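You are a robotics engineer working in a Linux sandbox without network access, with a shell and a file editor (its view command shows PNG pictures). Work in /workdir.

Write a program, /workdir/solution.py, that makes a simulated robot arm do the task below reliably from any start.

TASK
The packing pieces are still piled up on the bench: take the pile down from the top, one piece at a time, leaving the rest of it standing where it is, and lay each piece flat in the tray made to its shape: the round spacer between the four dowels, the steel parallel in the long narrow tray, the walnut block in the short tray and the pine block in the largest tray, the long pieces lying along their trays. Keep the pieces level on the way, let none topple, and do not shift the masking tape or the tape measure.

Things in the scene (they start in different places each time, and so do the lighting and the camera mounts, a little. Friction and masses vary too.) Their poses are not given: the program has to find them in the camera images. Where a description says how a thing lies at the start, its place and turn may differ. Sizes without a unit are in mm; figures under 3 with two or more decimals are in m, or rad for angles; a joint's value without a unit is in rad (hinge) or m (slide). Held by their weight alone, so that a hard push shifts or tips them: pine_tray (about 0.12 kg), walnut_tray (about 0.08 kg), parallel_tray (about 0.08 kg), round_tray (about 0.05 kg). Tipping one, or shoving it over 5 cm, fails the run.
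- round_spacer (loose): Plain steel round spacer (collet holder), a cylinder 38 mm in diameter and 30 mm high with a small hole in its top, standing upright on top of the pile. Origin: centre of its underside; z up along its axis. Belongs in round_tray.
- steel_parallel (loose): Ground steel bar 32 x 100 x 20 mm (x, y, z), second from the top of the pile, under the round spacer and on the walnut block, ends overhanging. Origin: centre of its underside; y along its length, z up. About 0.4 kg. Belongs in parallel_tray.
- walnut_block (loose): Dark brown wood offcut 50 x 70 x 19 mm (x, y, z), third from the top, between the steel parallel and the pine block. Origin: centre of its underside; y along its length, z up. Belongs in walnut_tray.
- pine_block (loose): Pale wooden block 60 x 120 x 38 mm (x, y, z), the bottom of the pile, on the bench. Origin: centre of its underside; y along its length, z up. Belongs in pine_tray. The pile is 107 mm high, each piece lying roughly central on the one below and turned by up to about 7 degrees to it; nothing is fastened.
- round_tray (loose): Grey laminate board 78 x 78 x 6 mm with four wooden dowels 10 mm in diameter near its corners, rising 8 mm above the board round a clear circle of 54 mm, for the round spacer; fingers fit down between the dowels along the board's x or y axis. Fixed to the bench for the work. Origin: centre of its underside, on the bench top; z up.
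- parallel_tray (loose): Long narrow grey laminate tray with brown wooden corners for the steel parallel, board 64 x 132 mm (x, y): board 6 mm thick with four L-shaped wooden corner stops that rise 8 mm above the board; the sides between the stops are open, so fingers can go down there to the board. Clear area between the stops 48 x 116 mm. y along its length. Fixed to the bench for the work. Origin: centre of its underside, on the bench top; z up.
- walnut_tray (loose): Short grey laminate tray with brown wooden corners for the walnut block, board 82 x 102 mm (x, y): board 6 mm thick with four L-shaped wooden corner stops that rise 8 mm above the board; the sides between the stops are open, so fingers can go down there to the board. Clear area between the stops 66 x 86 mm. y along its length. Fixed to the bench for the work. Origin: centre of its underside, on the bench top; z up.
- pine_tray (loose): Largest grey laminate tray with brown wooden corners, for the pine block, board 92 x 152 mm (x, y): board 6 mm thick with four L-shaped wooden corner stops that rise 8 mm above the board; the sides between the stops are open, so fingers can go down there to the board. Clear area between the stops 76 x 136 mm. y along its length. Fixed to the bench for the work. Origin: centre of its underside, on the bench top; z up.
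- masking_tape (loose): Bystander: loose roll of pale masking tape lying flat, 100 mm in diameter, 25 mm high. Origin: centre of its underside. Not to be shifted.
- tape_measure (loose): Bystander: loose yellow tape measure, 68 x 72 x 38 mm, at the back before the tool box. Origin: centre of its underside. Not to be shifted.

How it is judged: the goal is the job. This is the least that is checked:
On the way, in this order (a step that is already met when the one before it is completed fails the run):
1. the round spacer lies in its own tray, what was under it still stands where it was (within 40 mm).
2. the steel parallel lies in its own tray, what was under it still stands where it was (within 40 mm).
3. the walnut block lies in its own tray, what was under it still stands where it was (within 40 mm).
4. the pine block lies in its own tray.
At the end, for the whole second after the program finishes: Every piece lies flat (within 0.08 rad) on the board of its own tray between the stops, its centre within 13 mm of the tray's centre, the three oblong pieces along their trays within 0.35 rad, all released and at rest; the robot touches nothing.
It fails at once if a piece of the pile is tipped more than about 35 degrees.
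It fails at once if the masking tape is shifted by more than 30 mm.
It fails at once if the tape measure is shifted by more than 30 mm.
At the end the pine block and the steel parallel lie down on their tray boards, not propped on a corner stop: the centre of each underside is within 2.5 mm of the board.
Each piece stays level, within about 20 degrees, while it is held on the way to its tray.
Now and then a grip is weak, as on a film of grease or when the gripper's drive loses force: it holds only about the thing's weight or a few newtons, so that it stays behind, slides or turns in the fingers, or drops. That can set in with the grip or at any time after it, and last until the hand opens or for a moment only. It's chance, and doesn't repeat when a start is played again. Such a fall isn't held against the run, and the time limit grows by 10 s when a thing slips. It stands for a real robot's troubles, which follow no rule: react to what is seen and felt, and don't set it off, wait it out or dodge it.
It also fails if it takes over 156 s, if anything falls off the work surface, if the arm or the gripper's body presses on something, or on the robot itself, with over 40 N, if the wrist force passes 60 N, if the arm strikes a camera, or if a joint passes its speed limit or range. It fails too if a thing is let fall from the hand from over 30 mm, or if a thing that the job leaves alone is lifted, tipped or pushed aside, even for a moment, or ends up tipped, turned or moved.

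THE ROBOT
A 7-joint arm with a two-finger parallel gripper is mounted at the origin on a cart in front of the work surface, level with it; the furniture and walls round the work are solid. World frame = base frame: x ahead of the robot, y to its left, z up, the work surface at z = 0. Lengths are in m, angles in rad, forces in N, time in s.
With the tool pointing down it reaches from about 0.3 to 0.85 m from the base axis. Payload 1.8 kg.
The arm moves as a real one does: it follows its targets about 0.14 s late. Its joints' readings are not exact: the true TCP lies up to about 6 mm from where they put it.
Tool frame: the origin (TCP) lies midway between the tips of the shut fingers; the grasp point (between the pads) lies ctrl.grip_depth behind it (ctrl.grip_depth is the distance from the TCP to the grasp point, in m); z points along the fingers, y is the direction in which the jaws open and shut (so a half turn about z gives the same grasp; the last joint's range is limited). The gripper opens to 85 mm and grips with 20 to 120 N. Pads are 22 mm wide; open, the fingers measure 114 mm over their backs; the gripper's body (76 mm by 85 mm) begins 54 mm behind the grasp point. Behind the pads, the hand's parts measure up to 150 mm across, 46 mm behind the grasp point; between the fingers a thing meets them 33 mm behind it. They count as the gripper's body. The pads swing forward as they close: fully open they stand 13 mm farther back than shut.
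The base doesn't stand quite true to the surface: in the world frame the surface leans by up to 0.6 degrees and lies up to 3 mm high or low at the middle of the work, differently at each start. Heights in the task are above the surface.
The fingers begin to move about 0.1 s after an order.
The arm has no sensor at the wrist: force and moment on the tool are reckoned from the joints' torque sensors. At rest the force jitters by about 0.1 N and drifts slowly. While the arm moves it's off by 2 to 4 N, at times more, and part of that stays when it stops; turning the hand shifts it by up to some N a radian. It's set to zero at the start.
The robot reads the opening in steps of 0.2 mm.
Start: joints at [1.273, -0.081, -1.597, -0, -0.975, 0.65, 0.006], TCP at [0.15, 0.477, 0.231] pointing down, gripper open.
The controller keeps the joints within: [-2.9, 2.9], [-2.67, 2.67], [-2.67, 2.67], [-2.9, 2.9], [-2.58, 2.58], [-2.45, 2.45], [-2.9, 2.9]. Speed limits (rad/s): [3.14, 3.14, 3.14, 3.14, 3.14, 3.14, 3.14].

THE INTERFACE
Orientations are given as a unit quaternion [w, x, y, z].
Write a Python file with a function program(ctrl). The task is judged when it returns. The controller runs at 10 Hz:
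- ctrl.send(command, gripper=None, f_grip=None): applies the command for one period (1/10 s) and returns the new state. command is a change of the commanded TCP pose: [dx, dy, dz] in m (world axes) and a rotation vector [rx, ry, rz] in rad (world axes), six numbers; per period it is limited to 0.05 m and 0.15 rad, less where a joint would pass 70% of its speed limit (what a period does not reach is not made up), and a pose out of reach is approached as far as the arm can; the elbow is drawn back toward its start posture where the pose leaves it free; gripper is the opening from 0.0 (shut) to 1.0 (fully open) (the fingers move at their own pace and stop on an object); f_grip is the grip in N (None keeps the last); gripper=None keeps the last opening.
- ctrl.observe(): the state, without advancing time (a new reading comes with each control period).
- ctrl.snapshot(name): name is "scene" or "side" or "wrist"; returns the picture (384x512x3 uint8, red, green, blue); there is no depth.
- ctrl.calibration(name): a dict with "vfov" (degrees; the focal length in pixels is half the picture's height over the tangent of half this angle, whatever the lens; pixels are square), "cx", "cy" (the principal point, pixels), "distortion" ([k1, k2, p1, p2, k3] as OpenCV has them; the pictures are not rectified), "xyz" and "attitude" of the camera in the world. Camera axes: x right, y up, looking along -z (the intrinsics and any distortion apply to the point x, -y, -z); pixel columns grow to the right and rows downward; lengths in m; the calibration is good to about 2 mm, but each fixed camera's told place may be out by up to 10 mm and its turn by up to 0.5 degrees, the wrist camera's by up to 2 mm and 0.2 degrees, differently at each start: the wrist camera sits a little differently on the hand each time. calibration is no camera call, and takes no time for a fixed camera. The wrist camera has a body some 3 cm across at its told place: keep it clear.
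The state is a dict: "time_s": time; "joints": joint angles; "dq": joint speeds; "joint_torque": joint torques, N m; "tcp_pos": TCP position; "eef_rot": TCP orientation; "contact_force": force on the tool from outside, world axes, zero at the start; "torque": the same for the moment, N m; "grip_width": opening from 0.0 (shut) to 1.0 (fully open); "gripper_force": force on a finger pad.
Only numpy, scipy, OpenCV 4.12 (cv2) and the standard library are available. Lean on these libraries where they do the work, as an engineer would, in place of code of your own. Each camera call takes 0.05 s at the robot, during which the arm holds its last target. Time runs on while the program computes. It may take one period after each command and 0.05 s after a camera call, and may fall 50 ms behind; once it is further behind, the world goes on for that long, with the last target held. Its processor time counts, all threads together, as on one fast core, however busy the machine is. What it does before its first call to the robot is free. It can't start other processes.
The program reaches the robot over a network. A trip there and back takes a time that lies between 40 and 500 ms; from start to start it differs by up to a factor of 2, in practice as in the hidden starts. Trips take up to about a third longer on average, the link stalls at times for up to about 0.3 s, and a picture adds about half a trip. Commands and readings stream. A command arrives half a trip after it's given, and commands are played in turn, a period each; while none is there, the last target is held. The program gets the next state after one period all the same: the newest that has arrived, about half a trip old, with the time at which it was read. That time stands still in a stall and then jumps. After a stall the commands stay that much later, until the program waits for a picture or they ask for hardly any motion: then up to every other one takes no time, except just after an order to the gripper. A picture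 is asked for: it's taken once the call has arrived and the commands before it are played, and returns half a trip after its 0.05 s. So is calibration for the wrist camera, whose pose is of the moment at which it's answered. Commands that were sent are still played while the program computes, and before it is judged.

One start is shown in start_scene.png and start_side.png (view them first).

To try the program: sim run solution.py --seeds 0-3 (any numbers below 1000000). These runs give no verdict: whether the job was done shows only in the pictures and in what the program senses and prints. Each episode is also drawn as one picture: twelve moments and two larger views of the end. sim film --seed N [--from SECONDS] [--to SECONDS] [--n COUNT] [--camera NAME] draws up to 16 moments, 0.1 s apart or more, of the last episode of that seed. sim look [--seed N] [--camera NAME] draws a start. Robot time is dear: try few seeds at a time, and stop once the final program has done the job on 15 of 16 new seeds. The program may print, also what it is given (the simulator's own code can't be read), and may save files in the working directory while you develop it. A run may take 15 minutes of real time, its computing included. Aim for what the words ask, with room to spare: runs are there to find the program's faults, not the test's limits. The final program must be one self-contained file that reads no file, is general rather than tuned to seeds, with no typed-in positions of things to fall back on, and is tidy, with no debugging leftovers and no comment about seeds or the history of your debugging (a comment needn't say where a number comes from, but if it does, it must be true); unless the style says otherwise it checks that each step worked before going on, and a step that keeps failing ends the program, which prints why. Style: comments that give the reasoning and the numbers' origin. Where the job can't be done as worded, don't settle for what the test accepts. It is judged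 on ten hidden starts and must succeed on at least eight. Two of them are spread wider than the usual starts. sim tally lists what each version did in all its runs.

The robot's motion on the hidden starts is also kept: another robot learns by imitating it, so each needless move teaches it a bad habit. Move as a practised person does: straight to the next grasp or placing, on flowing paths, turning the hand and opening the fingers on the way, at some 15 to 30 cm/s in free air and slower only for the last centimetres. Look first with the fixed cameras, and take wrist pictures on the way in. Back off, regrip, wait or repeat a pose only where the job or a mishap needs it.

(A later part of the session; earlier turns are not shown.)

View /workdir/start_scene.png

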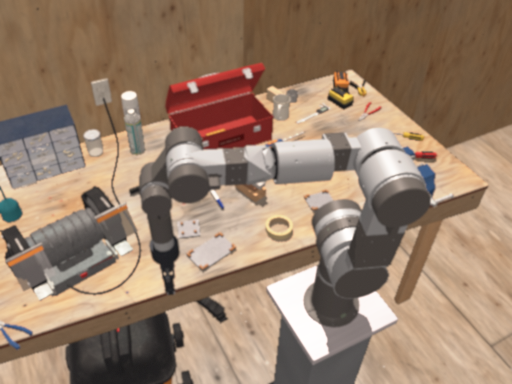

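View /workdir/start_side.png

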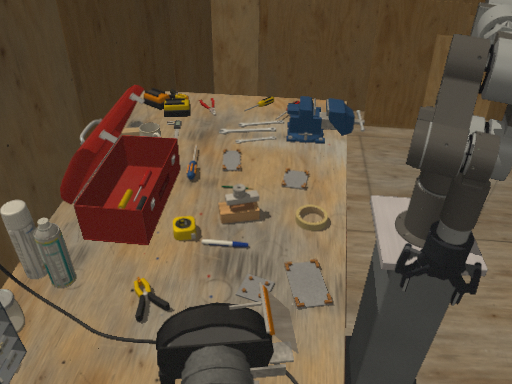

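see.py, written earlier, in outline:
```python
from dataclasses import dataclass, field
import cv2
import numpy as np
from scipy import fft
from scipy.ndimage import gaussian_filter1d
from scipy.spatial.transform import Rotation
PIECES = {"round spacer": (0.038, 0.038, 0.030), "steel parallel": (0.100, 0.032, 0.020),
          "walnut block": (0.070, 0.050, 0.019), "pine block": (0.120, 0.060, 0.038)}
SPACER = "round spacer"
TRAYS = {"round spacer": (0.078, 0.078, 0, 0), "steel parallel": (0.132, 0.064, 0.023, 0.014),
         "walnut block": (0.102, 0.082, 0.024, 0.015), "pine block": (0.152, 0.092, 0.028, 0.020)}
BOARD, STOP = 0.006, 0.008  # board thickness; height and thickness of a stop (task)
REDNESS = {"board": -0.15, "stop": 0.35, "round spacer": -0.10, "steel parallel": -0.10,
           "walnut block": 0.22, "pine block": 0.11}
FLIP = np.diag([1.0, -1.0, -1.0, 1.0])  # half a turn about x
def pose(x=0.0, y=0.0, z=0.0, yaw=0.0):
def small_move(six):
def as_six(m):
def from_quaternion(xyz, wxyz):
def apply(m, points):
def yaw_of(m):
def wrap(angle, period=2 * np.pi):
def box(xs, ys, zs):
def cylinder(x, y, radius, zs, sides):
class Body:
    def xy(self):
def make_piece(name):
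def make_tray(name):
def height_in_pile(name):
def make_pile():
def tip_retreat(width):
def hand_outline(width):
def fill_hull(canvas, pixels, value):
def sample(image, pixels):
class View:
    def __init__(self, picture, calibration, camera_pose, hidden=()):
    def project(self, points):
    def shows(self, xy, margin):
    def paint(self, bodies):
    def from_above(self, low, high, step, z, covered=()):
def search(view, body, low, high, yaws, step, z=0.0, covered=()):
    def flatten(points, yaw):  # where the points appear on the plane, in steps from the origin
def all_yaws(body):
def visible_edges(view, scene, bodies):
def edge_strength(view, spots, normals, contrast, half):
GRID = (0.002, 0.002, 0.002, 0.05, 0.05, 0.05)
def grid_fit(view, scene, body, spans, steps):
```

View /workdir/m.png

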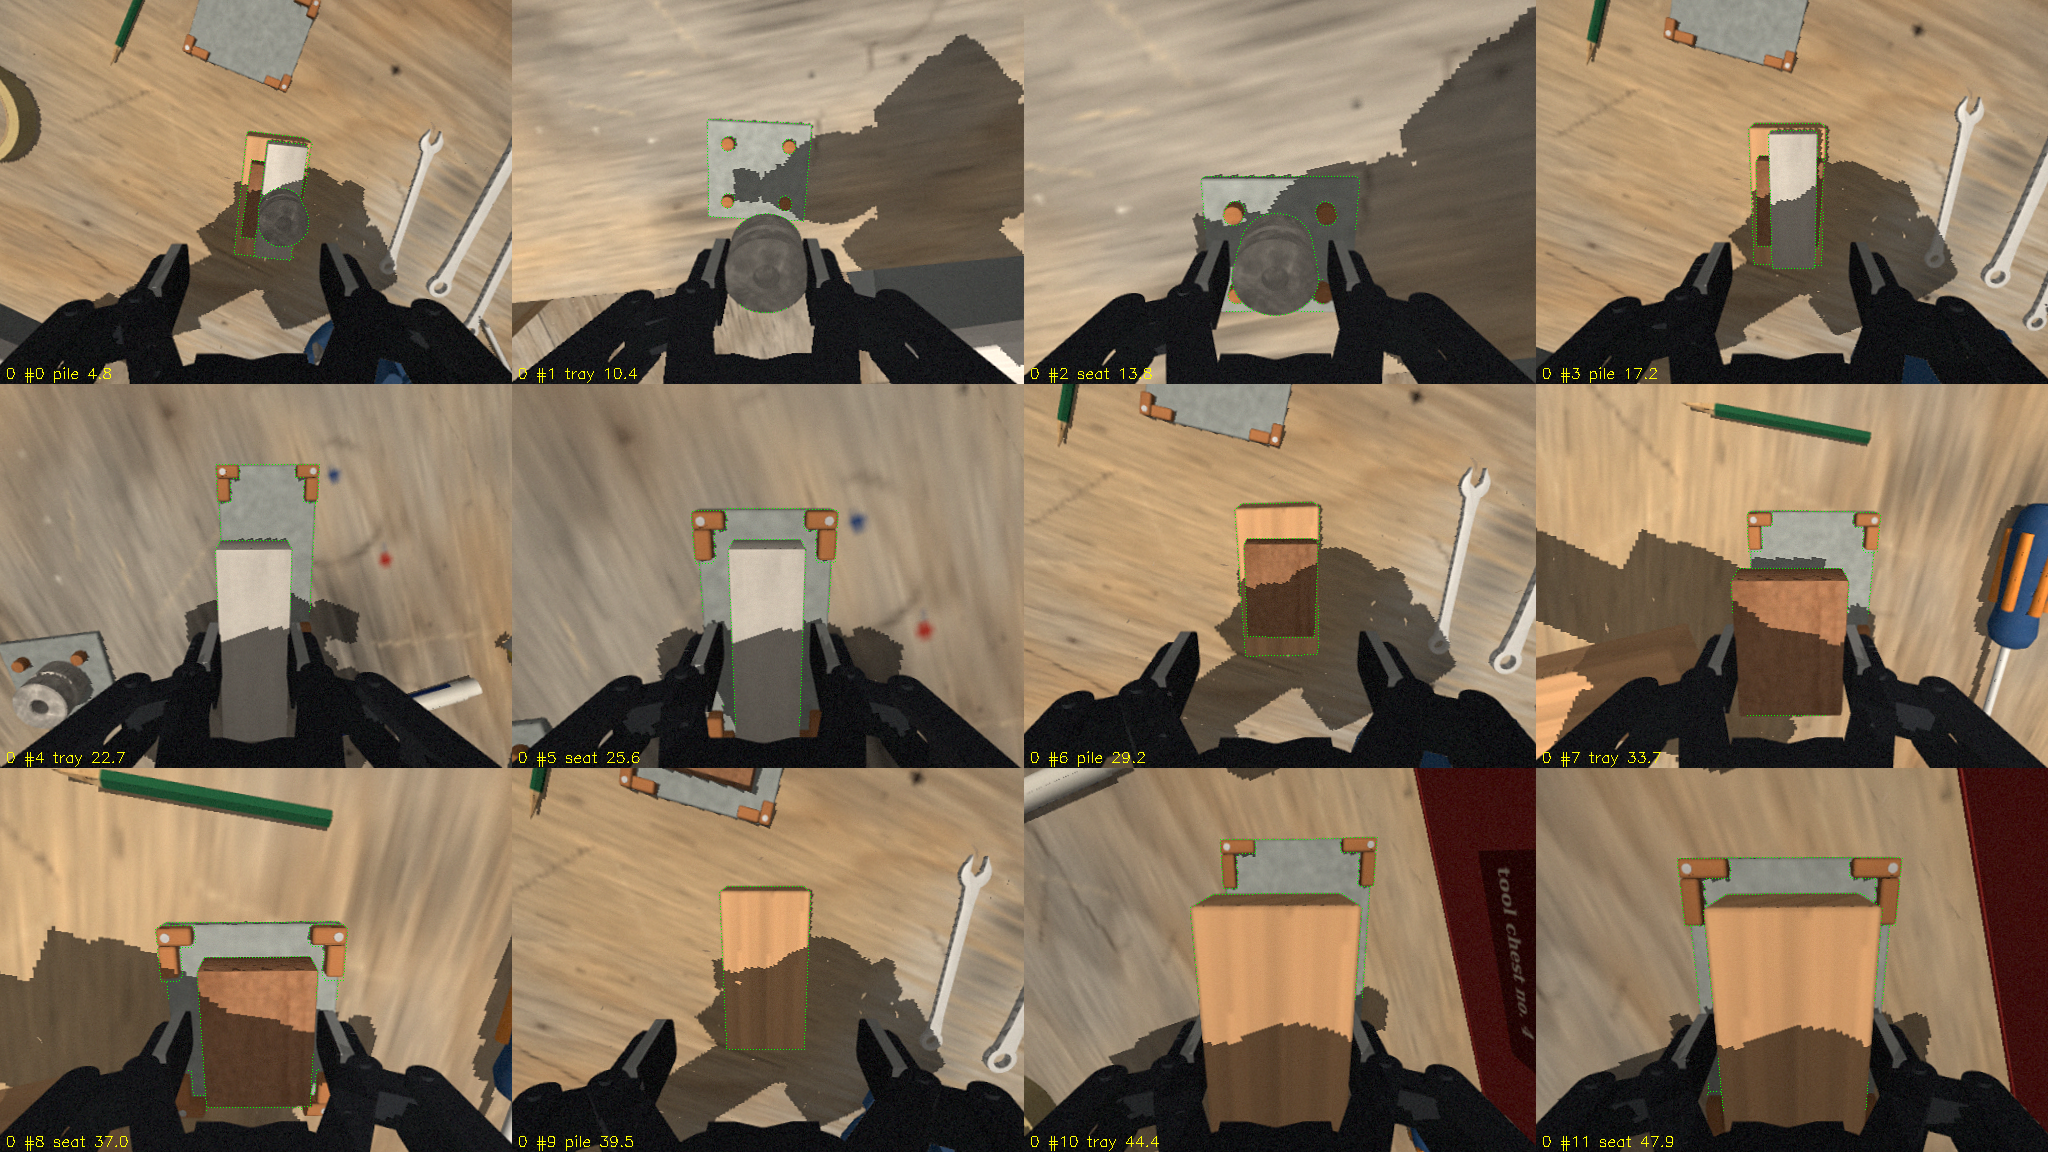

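```bash
cd /workdir; cat > lg.py <<'E'
from see import *
import pickle,sys
N,L=pickle.load(open(f'data/run{sys.argv[1]}.pkl','rb')); a,b=map(float,sys.argv[2:4])
p=np.array([.1494,.477,.231])
for s,c,g in L:
    p=p+c[:3]
    if a<=s['time_s']<=b: print('%.2f'%s['time_s'],'cmd',(p*1e3).round(1),'is',(s['tcp_pos']*1e3).round(1),'F',s['contact_force'].round(1),'w %.1f'%(s['grip_width']*85),'gf %.1f'%s['gripper_force'],g if g is None else round(g,2))
E
python3 lg.py 0 4 14.5; python3 -c "
from see import *
import pickle
o=[]
for s,i in ((0,0),(1,1)):
    N,L=pickle.load(open(f'data/run{s}.pkl','rb')); tag,t,raw,bs=N[i]; v=View(*raw); u=v.project(bs[-1][1][:3,3]).astype(int)
    f=lambda a:cv2.resize(a[max(0,u[1]-60):,u[0]-60:][:120,:120],(600,600),interpolation=cv2.INTER_CUBIC)
    o.append(np.hstack([cv2.convertScaleAbs(f(raw[0]),alpha=1.5),np.dstack([np.clip(f(v.redness)*400+40,0,255)]*3).astype('u1')]))
cv2.imwrite('m.png',np.vstack(o)[...,::-1])"
```

View /workdir/m.png

```text
4.07 cmd [ 491.  -247.9  180.4] is [ 437.7 -144.4  185.6] F [ 1.1  0.  -0.5] w 64.0 gf 0.0 None
4.18 cmd [ 501.9 -270.9  178.8] is [ 451.2 -173.   183.5] F [ 1.2 -0.4 -1.4] w 64.0 gf 0.0 None
4.28 cmd [ 510.5 -289.3  177.5] is [ 461.8 -195.5  181.7] F [ 1.5  0.1 -1.2] w 64.0 gf 0.0 None
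4.38 cmd [ 516.4 -301.7  176.7] is [ 474.3 -222.   179.7] F [ 0.4 -0.9 -1.3] w 64.0 gf 0.0 None
4.48 cmd [ 519.4 -308.1  176.2] is [ 485.7 -246.2  177.6] F [1.2 0.3 0.5] w 64.0 gf 0.0 None
4.55 cmd [ 520.2 -309.9  176.1] is [ 492.9 -261.5  176.2] F [ 2.3 -0.8 -1.2] w 64.0 gf 0.0 None
4.68 cmd [ 520.3 -310.   176.1] is [ 504.1 -286.4  173.6] F [ 2.  -1.8 -0.7] w 64.0 gf 0.0 None
4.78 cmd [ 520.3 -310.   176.1] is [ 509.4 -297.8  172.5] F [ 2.1 -2.6 -1.2] w 64.0 gf 0.0 None
5.38 cmd [ 520.  -312.4  171. ] is [ 520.2 -309.6  176.4] F [ 1.2 -1.5 -0.6] w 64.0 gf 0.0 None
5.49 cmd [ 519.5 -317.2  160.9] is [ 520.3 -309.8  176.3] F [ 1.3 -2.  -0.7] w 64.0 gf 0.0 None
5.59 cmd [ 518.7 -324.3  145.8] is [ 520.4 -309.9  176.3] F [ 1.  -1.9 -0.9] w 64.0 gf 0.0 None
5.67 cmd [ 517.9 -330.7  129.7] is [ 520.6 -310.3  176. ] F [ 1.7 -2.  -0.2] w 64.0 gf 0.0 None
5.79 cmd [ 517.5 -334.5  116.3] is [ 521.2 -313.   171.3] F [ 2.2 -0.6 -0.2] w 64.0 gf 0.0 None
5.88 cmd [ 517.3 -336.   106.1] is [ 523.4 -318.2  163.3] F [ 3.6 -1.7  1.1] w 64.0 gf 0.0 None
5.97 cmd [ 517.3 -336.2   98.5] is [ 521.7 -323.7  150.8] F [ 2.4 -1.8  1.1] w 64.0 gf 0.0 None
6.08 cmd [ 517.3 -336.2   92.8] is [ 518.8 -329.3  132. ] F [ 2.4 -0.3 -1.6] w 64.0 gf 0.0 None
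6.19 cmd [ 517.3 -336.2   88.6] is [ 517.3 -333.5  115.7] F [ 3.  -2.8 -0.3] w 64.0 gf 0.0 None
6.28 cmd [ 517.3 -336.2   85.5] is [ 517.3 -335.2  106.7] F [ 2.4 -1.2 -1.3] w 64.0 gf 0.0 None
6.39 cmd [ 517.3 -336.2   83.2] is [ 517.6 -335.9   99. ] F [ 3.1 -2.  -0.1] w 64.0 gf 0.0 None
6.47 cmd [ 517.3 -336.2   81.6] is [ 517.7 -336.    94.4] F [ 2.1 -0.9  0.5] w 64.0 gf 0.0 None
6.58 cmd [ 517.3 -336.2   80.8] is [ 517.7 -336.1   89.7] F [ 1.9 -0.9 -0.1] w 64.0 gf 0.0 None
6.69 cmd [ 517.3 -336.2   80.6] is [ 517.7 -336.1   86.3] F [ 2.5 -0.2 -0.4] w 64.0 gf 0.0 None
6.79 cmd [ 517.3 -336.2   80.6] is [ 517.7 -336.1   83.9] F [ 1.2 -0.7 -0.5] w 64.0 gf 0.0 0.0
6.88 cmd [ 517.3 -336.2   80.6] is [ 517.6 -336.1   82.3] F [ 1.7 -0.  -0.8] w 64.0 gf 0.0 None
6.99 cmd [ 517.3 -336.2   80.6] is [ 517.6 -336.1   81.4] F [ 1.3 -0.4 -0.4] w 64.0 gf 0.0 None
7.08 cmd [ 517.3 -336.2   80.6] is [ 517.6 -336.2   81.2] F [ 1.3 -0.6 -0.7] w 61.7 gf 0.0 None
7.14 cmd [ 517.3 -336.2   80.6] is [ 517.7 -336.2   81.1] F [ 1.1 -0.4 -0.3] w 53.3 gf 0.0 None
7.29 cmd [ 517.3 -336.2   80.6] is [ 518.3 -336.8   82.1] F [ 1.5 -2.7 -2. ] w 35.8 gf 69.9 None
7.38 cmd [ 517.3 -336.2   80.6] is [ 518.6 -336.9   81.6] F [ 2.3 -2.9 -1.6] w 35.8 gf 70.2 None
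7.48 cmd [ 517.3 -336.2   87.4] is [ 518.4 -336.7   81.6] F [ 2.5 -2.6  1.8] w 35.8 gf 70.8 None
7.59 cmd [ 517.2 -335.9   99.6] is [ 518.4 -336.7   81.6] F [ 2.8 -1.8  2.6] w 35.8 gf 70.9 None
7.69 cmd [ 513.  -322.   109.7] is [ 518.4 -336.7   81.5] F [ 2.9 -1.4  4.1] w 35.8 gf 70.9 None
7.78 cmd [ 506.  -299.2  113.1] is [ 518.4 -336.7   81.5] F [ 2.8 -1.3  4.1] w 35.8 gf 70.9 None
7.89 cmd [ 498.2 -273.8  113.8] is [ 515.8 -335.2   81.8] F [ 4.3 -2.4 -4.5] w 35.8 gf 70.1 None
7.99 cmd [ 490.3 -247.9  113.3] is [ 509.9 -331.2   90.6] F [ 0.4 -2.5 -5.8] w 35.8 gf 70.1 None
8.07 cmd [ 482.4 -222.1  112.6] is [ 513.1 -327.9  105.8] F [ 3.  -4.7 -1.5] w 35.8 gf 70.1 None
8.19 cmd [ 474.5 -196.3  111.9] is [ 507.2 -302.3  115.3] F [ 3.2 -3.4 -2.4] w 35.8 gf 70.1 None
8.26 cmd [ 466.6 -170.5  111.2] is [ 500.7 -284.9  115.3] F [ 2.7 -2.2 -3.3] w 35.8 gf 70.1 None
8.38 cmd [ 458.8 -144.7  110.5] is [ 491.8 -253.   115.8] F [ 1.5 -1.9 -2.1] w 35.8 gf 70.1 None
8.47 cmd [ 450.9 -118.8  109.8] is [ 484.7 -229.1  115.5] F [ 3.7 -3.4 -3.2] w 35.8 gf 70.1 None
8.58 cmd [443.  -93.  109.1] is [ 476.4 -201.   115. ] F [ 3.  -3.5 -4.2] w 35.8 gf 70.1 None
8.68 cmd [435.1 -67.2 108.5] is [ 468.9 -175.1  114.5] F [ 2.7 -3.2 -3.7] w 35.8 gf 70.2 None
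8.77 cmd [427.2 -41.4 107.8] is [ 462.5 -153.5  114.1] F [ 3.5 -3.9 -3.3] w 35.8 gf 70.2 None
8.89 cmd [419.3 -15.6 107.1] is [ 453.  -121.   113.4] F [ 2.6 -3.1 -3. ] w 35.8 gf 70.2 None
8.97 cmd [411.4  10.3 106.4] is [ 447.3 -101.5  113. ] F [ 3.  -4.9 -2.6] w 35.8 gf 70.2 None
9.09 cmd [403.5  36.1 105.7] is [437.8 -69.  112.2] F [ 3.1 -3.2 -2.9] w 35.8 gf 70.2 None
9.19 cmd [395.6  61.9 105. ] is [430.1 -43.  111.6] F [ 3.5 -6.3 -1.9] w 35.8 gf 70.2 None
9.28 cmd [387.7  87.7 104.3] is [423.7 -21.3 111.1] F [ 3.2 -3.6 -1.5] w 35.8 gf 70.2 None
9.38 cmd [379.8 113.5 103.6] is [415.4   6.9 110.4] F [ 3.2 -4.  -4.1] w 35.8 gf 70.2 None
9.45 cmd [371.9 139.4 103. ] is [410.3  24.2 109.9] F [ 3.5 -4.4 -2.4] w 35.8 gf 70.2 None
9.57 cmd [364.  165.2 102.3] is [400.6  56.8 109.1] F [ 2.2 -3.9 -2. ] w 35.8 gf 70.2 None
9.67 cmd [356.3 190.6 101.6] is [393.5  80.7 108.5] F [ 2.7 -6.3 -1.5] w 35.8 gf 70.2 None
9.79 cmd [349.2 213.8 101. ] is [383.8 113.2 107.6] F [ 3.2 -4.3 -2.9] w 35.8 gf 70.2 None
9.89 cmd [343.7 231.7 100.5] is [375.2 138.9 107.5] F [ 2.1 -6.1 -1.4] w 35.8 gf 70.2 None
9.98 cmd [340.2 243.2 100.2] is [365.9 161.7 106. ] F [ 3.8 -5.5 -3. ] w 35.8 gf 70.2 None
10.05 cmd [338.5 248.6 100. ] is [358.6 177.6 103.6] F [ 2.6 -3.1 -3. ] w 35.8 gf 70.1 None
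10.18 cmd [338.2 249.8 100. ] is [350.7 209.1 103.1] F [ 3.4 -4.8 -2.9] w 35.8 gf 70.1 None
10.29 cmd [338.2 249.8 100. ] is [344.5 227.9 102.4] F [ 3.7 -4.3 -2.9] w 35.8 gf 70.1 None
10.38 cmd [338.2 249.8 100. ] is [341.1 238.6 102. ] F [ 2.6 -4.2 -3.1] w 35.8 gf 70.1 None
11.01 cmd [339.8 250.2  94.8] is [338.4 249.5 100.3] F [ 3.5 -5.  -2.2] w 35.8 gf 70.1 None
11.14 cmd [343.  251.   84.4] is [338.4 249.6 100.3] F [ 3.1 -5.3 -2.1] w 35.8 gf 70.1 None
11.22 cmd [347.6 252.2  69.6] is [338.4 249.7 100.3] F [ 3.  -5.2 -2.6] w 35.8 gf 70.1 None
11.33 cmd [351.7 253.2  55.2] is [339.4 250.4  98.7] F [ 2.1 -5.4 -2.6] w 35.8 gf 70.1 None
11.44 cmd [354.5 253.9  43.8] is [342.9 253.   92.6] F [ 3.3 -4.8 -3.2] w 35.8 gf 70.1 None
11.54 cmd [356.2 254.4  35.3] is [345.8 254.7  84.9] F [ 3.5 -4.3 -0.7] w 35.8 gf 70.1 None
11.62 cmd [356.8 254.5  28.8] is [348.7 255.1  73.3] F [ 2.6 -4.6 -1.6] w 35.8 gf 70.1 None
11.74 cmd [356.9 254.6  24. ] is [350.9 253.9  55.1] F [ 3.3 -6.6 -2.8] w 35.8 gf 70.1 None
11.83 cmd [356.9 254.6  20.4] is [353.4 254.   44.4] F [ 3.6 -5.2 -3.7] w 35.8 gf 70.1 None
11.92 cmd [356.9 254.6  17.8] is [355.4 254.4  37.3] F [ 5.2 -4.3 -2.4] w 35.8 gf 70.1 None
12.04 cmd [356.9 254.6  15.8] is [356.8 254.6  29.3] F [ 3.  -5.6 -3.3] w 35.8 gf 70.1 None
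12.14 cmd [356.9 254.6  14.6] is [357.1 254.7  24.6] F [ 3.7 -5.4 -2.5] w 35.8 gf 70.1 None
12.22 cmd [356.9 254.6  14.2] is [357.2 254.7  21.9] F [ 3.  -4.8 -2.9] w 35.8 gf 70.1 None
12.34 cmd [356.9 254.6  14.2] is [357.2 254.7  18.5] F [ 2.2 -3.7 -1.5] w 35.8 gf 70.1 None
12.43 cmd [356.9 254.6  14.2] is [357.2 254.7  16.6] F [ 2.6 -4.3 -2.3] w 35.8 gf 70.1 None
12.54 cmd [356.9 254.6  14.2] is [357.1 254.6  15.2] F [ 3.7 -4.5 -2.1] w 35.8 gf 70.1 None
12.64 cmd [356.9 254.6  14.2] is [357.2 254.7  14.9] F [ 3.7 -4.3 -1.3] w 35.8 gf 70.3 None
12.74 cmd [356.9 254.6  14.2] is [357.3 254.8  14.9] F [ 3.9 -4.3 -0.7] w 35.8 gf 70.3 None
12.84 cmd [356.9 254.6  13.7] is [357.3 254.8  14.9] F [ 3.9 -4.4 -0.6] w 35.8 gf 70.3 None
12.94 cmd [356.9 254.6  13.2] is [357.3 254.8  14.9] F [ 3.8 -4.5 -0.2] w 35.8 gf 70.3 None
13.01 cmd [356.9 254.6  12.7] is [357.3 254.8  14.9] F [ 4.  -4.5  1.2] w 35.8 gf 70.4 None
13.14 cmd [356.9 254.6  12.2] is [357.3 254.8  14.8] F [ 3.8 -4.6  2.8] w 35.8 gf 70.6 None
13.24 cmd [356.9 254.6  11.7] is [357.4 254.8  14.8] F [ 2.8 -5.1  7.2] w 35.8 gf 71.1 None
13.32 cmd [356.9 254.6  11.7] is [357.4 254.8  14.8] F [ 2.2 -5.7 10. ] w 35.8 gf 71.3 None
13.44 cmd [356.9 254.6  11.7] is [357.4 254.8  14.7] F [ 0.8 -5.6 13.8] w 35.8 gf 71.7 None
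13.53 cmd [356.9 254.6  11.7] is [357.5 254.9  14.7] F [ 0.5 -5.6 16.3] w 35.8 gf 72.0 None
13.64 cmd [356.9 254.6  11.7] is [357.6 254.9  14.7] F [ 0.3 -6.5 18.4] w 35.8 gf 72.2 None
13.73 cmd [356.9 254.6  11.7] is [357.6 254.9  14.7] F [ 0.3 -6.5 18.9] w 35.8 gf 72.3 0.64
13.82 cmd [356.9 254.6  11.7] is [357.7 254.9  14.7] F [ 0.2 -6.7 18.7] w 35.8 gf 72.3 None
14.37 cmd [356.9 254.6  18.6] is [357.4 254.8  11.6] F [ 2.9 -4.8  0.1] w 54.0 gf 0.0 None
14.44 cmd [356.9 254.6  30.8] is [357.4 254.9  11.6] F [ 3.  -5.3  0.1] w 54.0 gf 0.0 None
```

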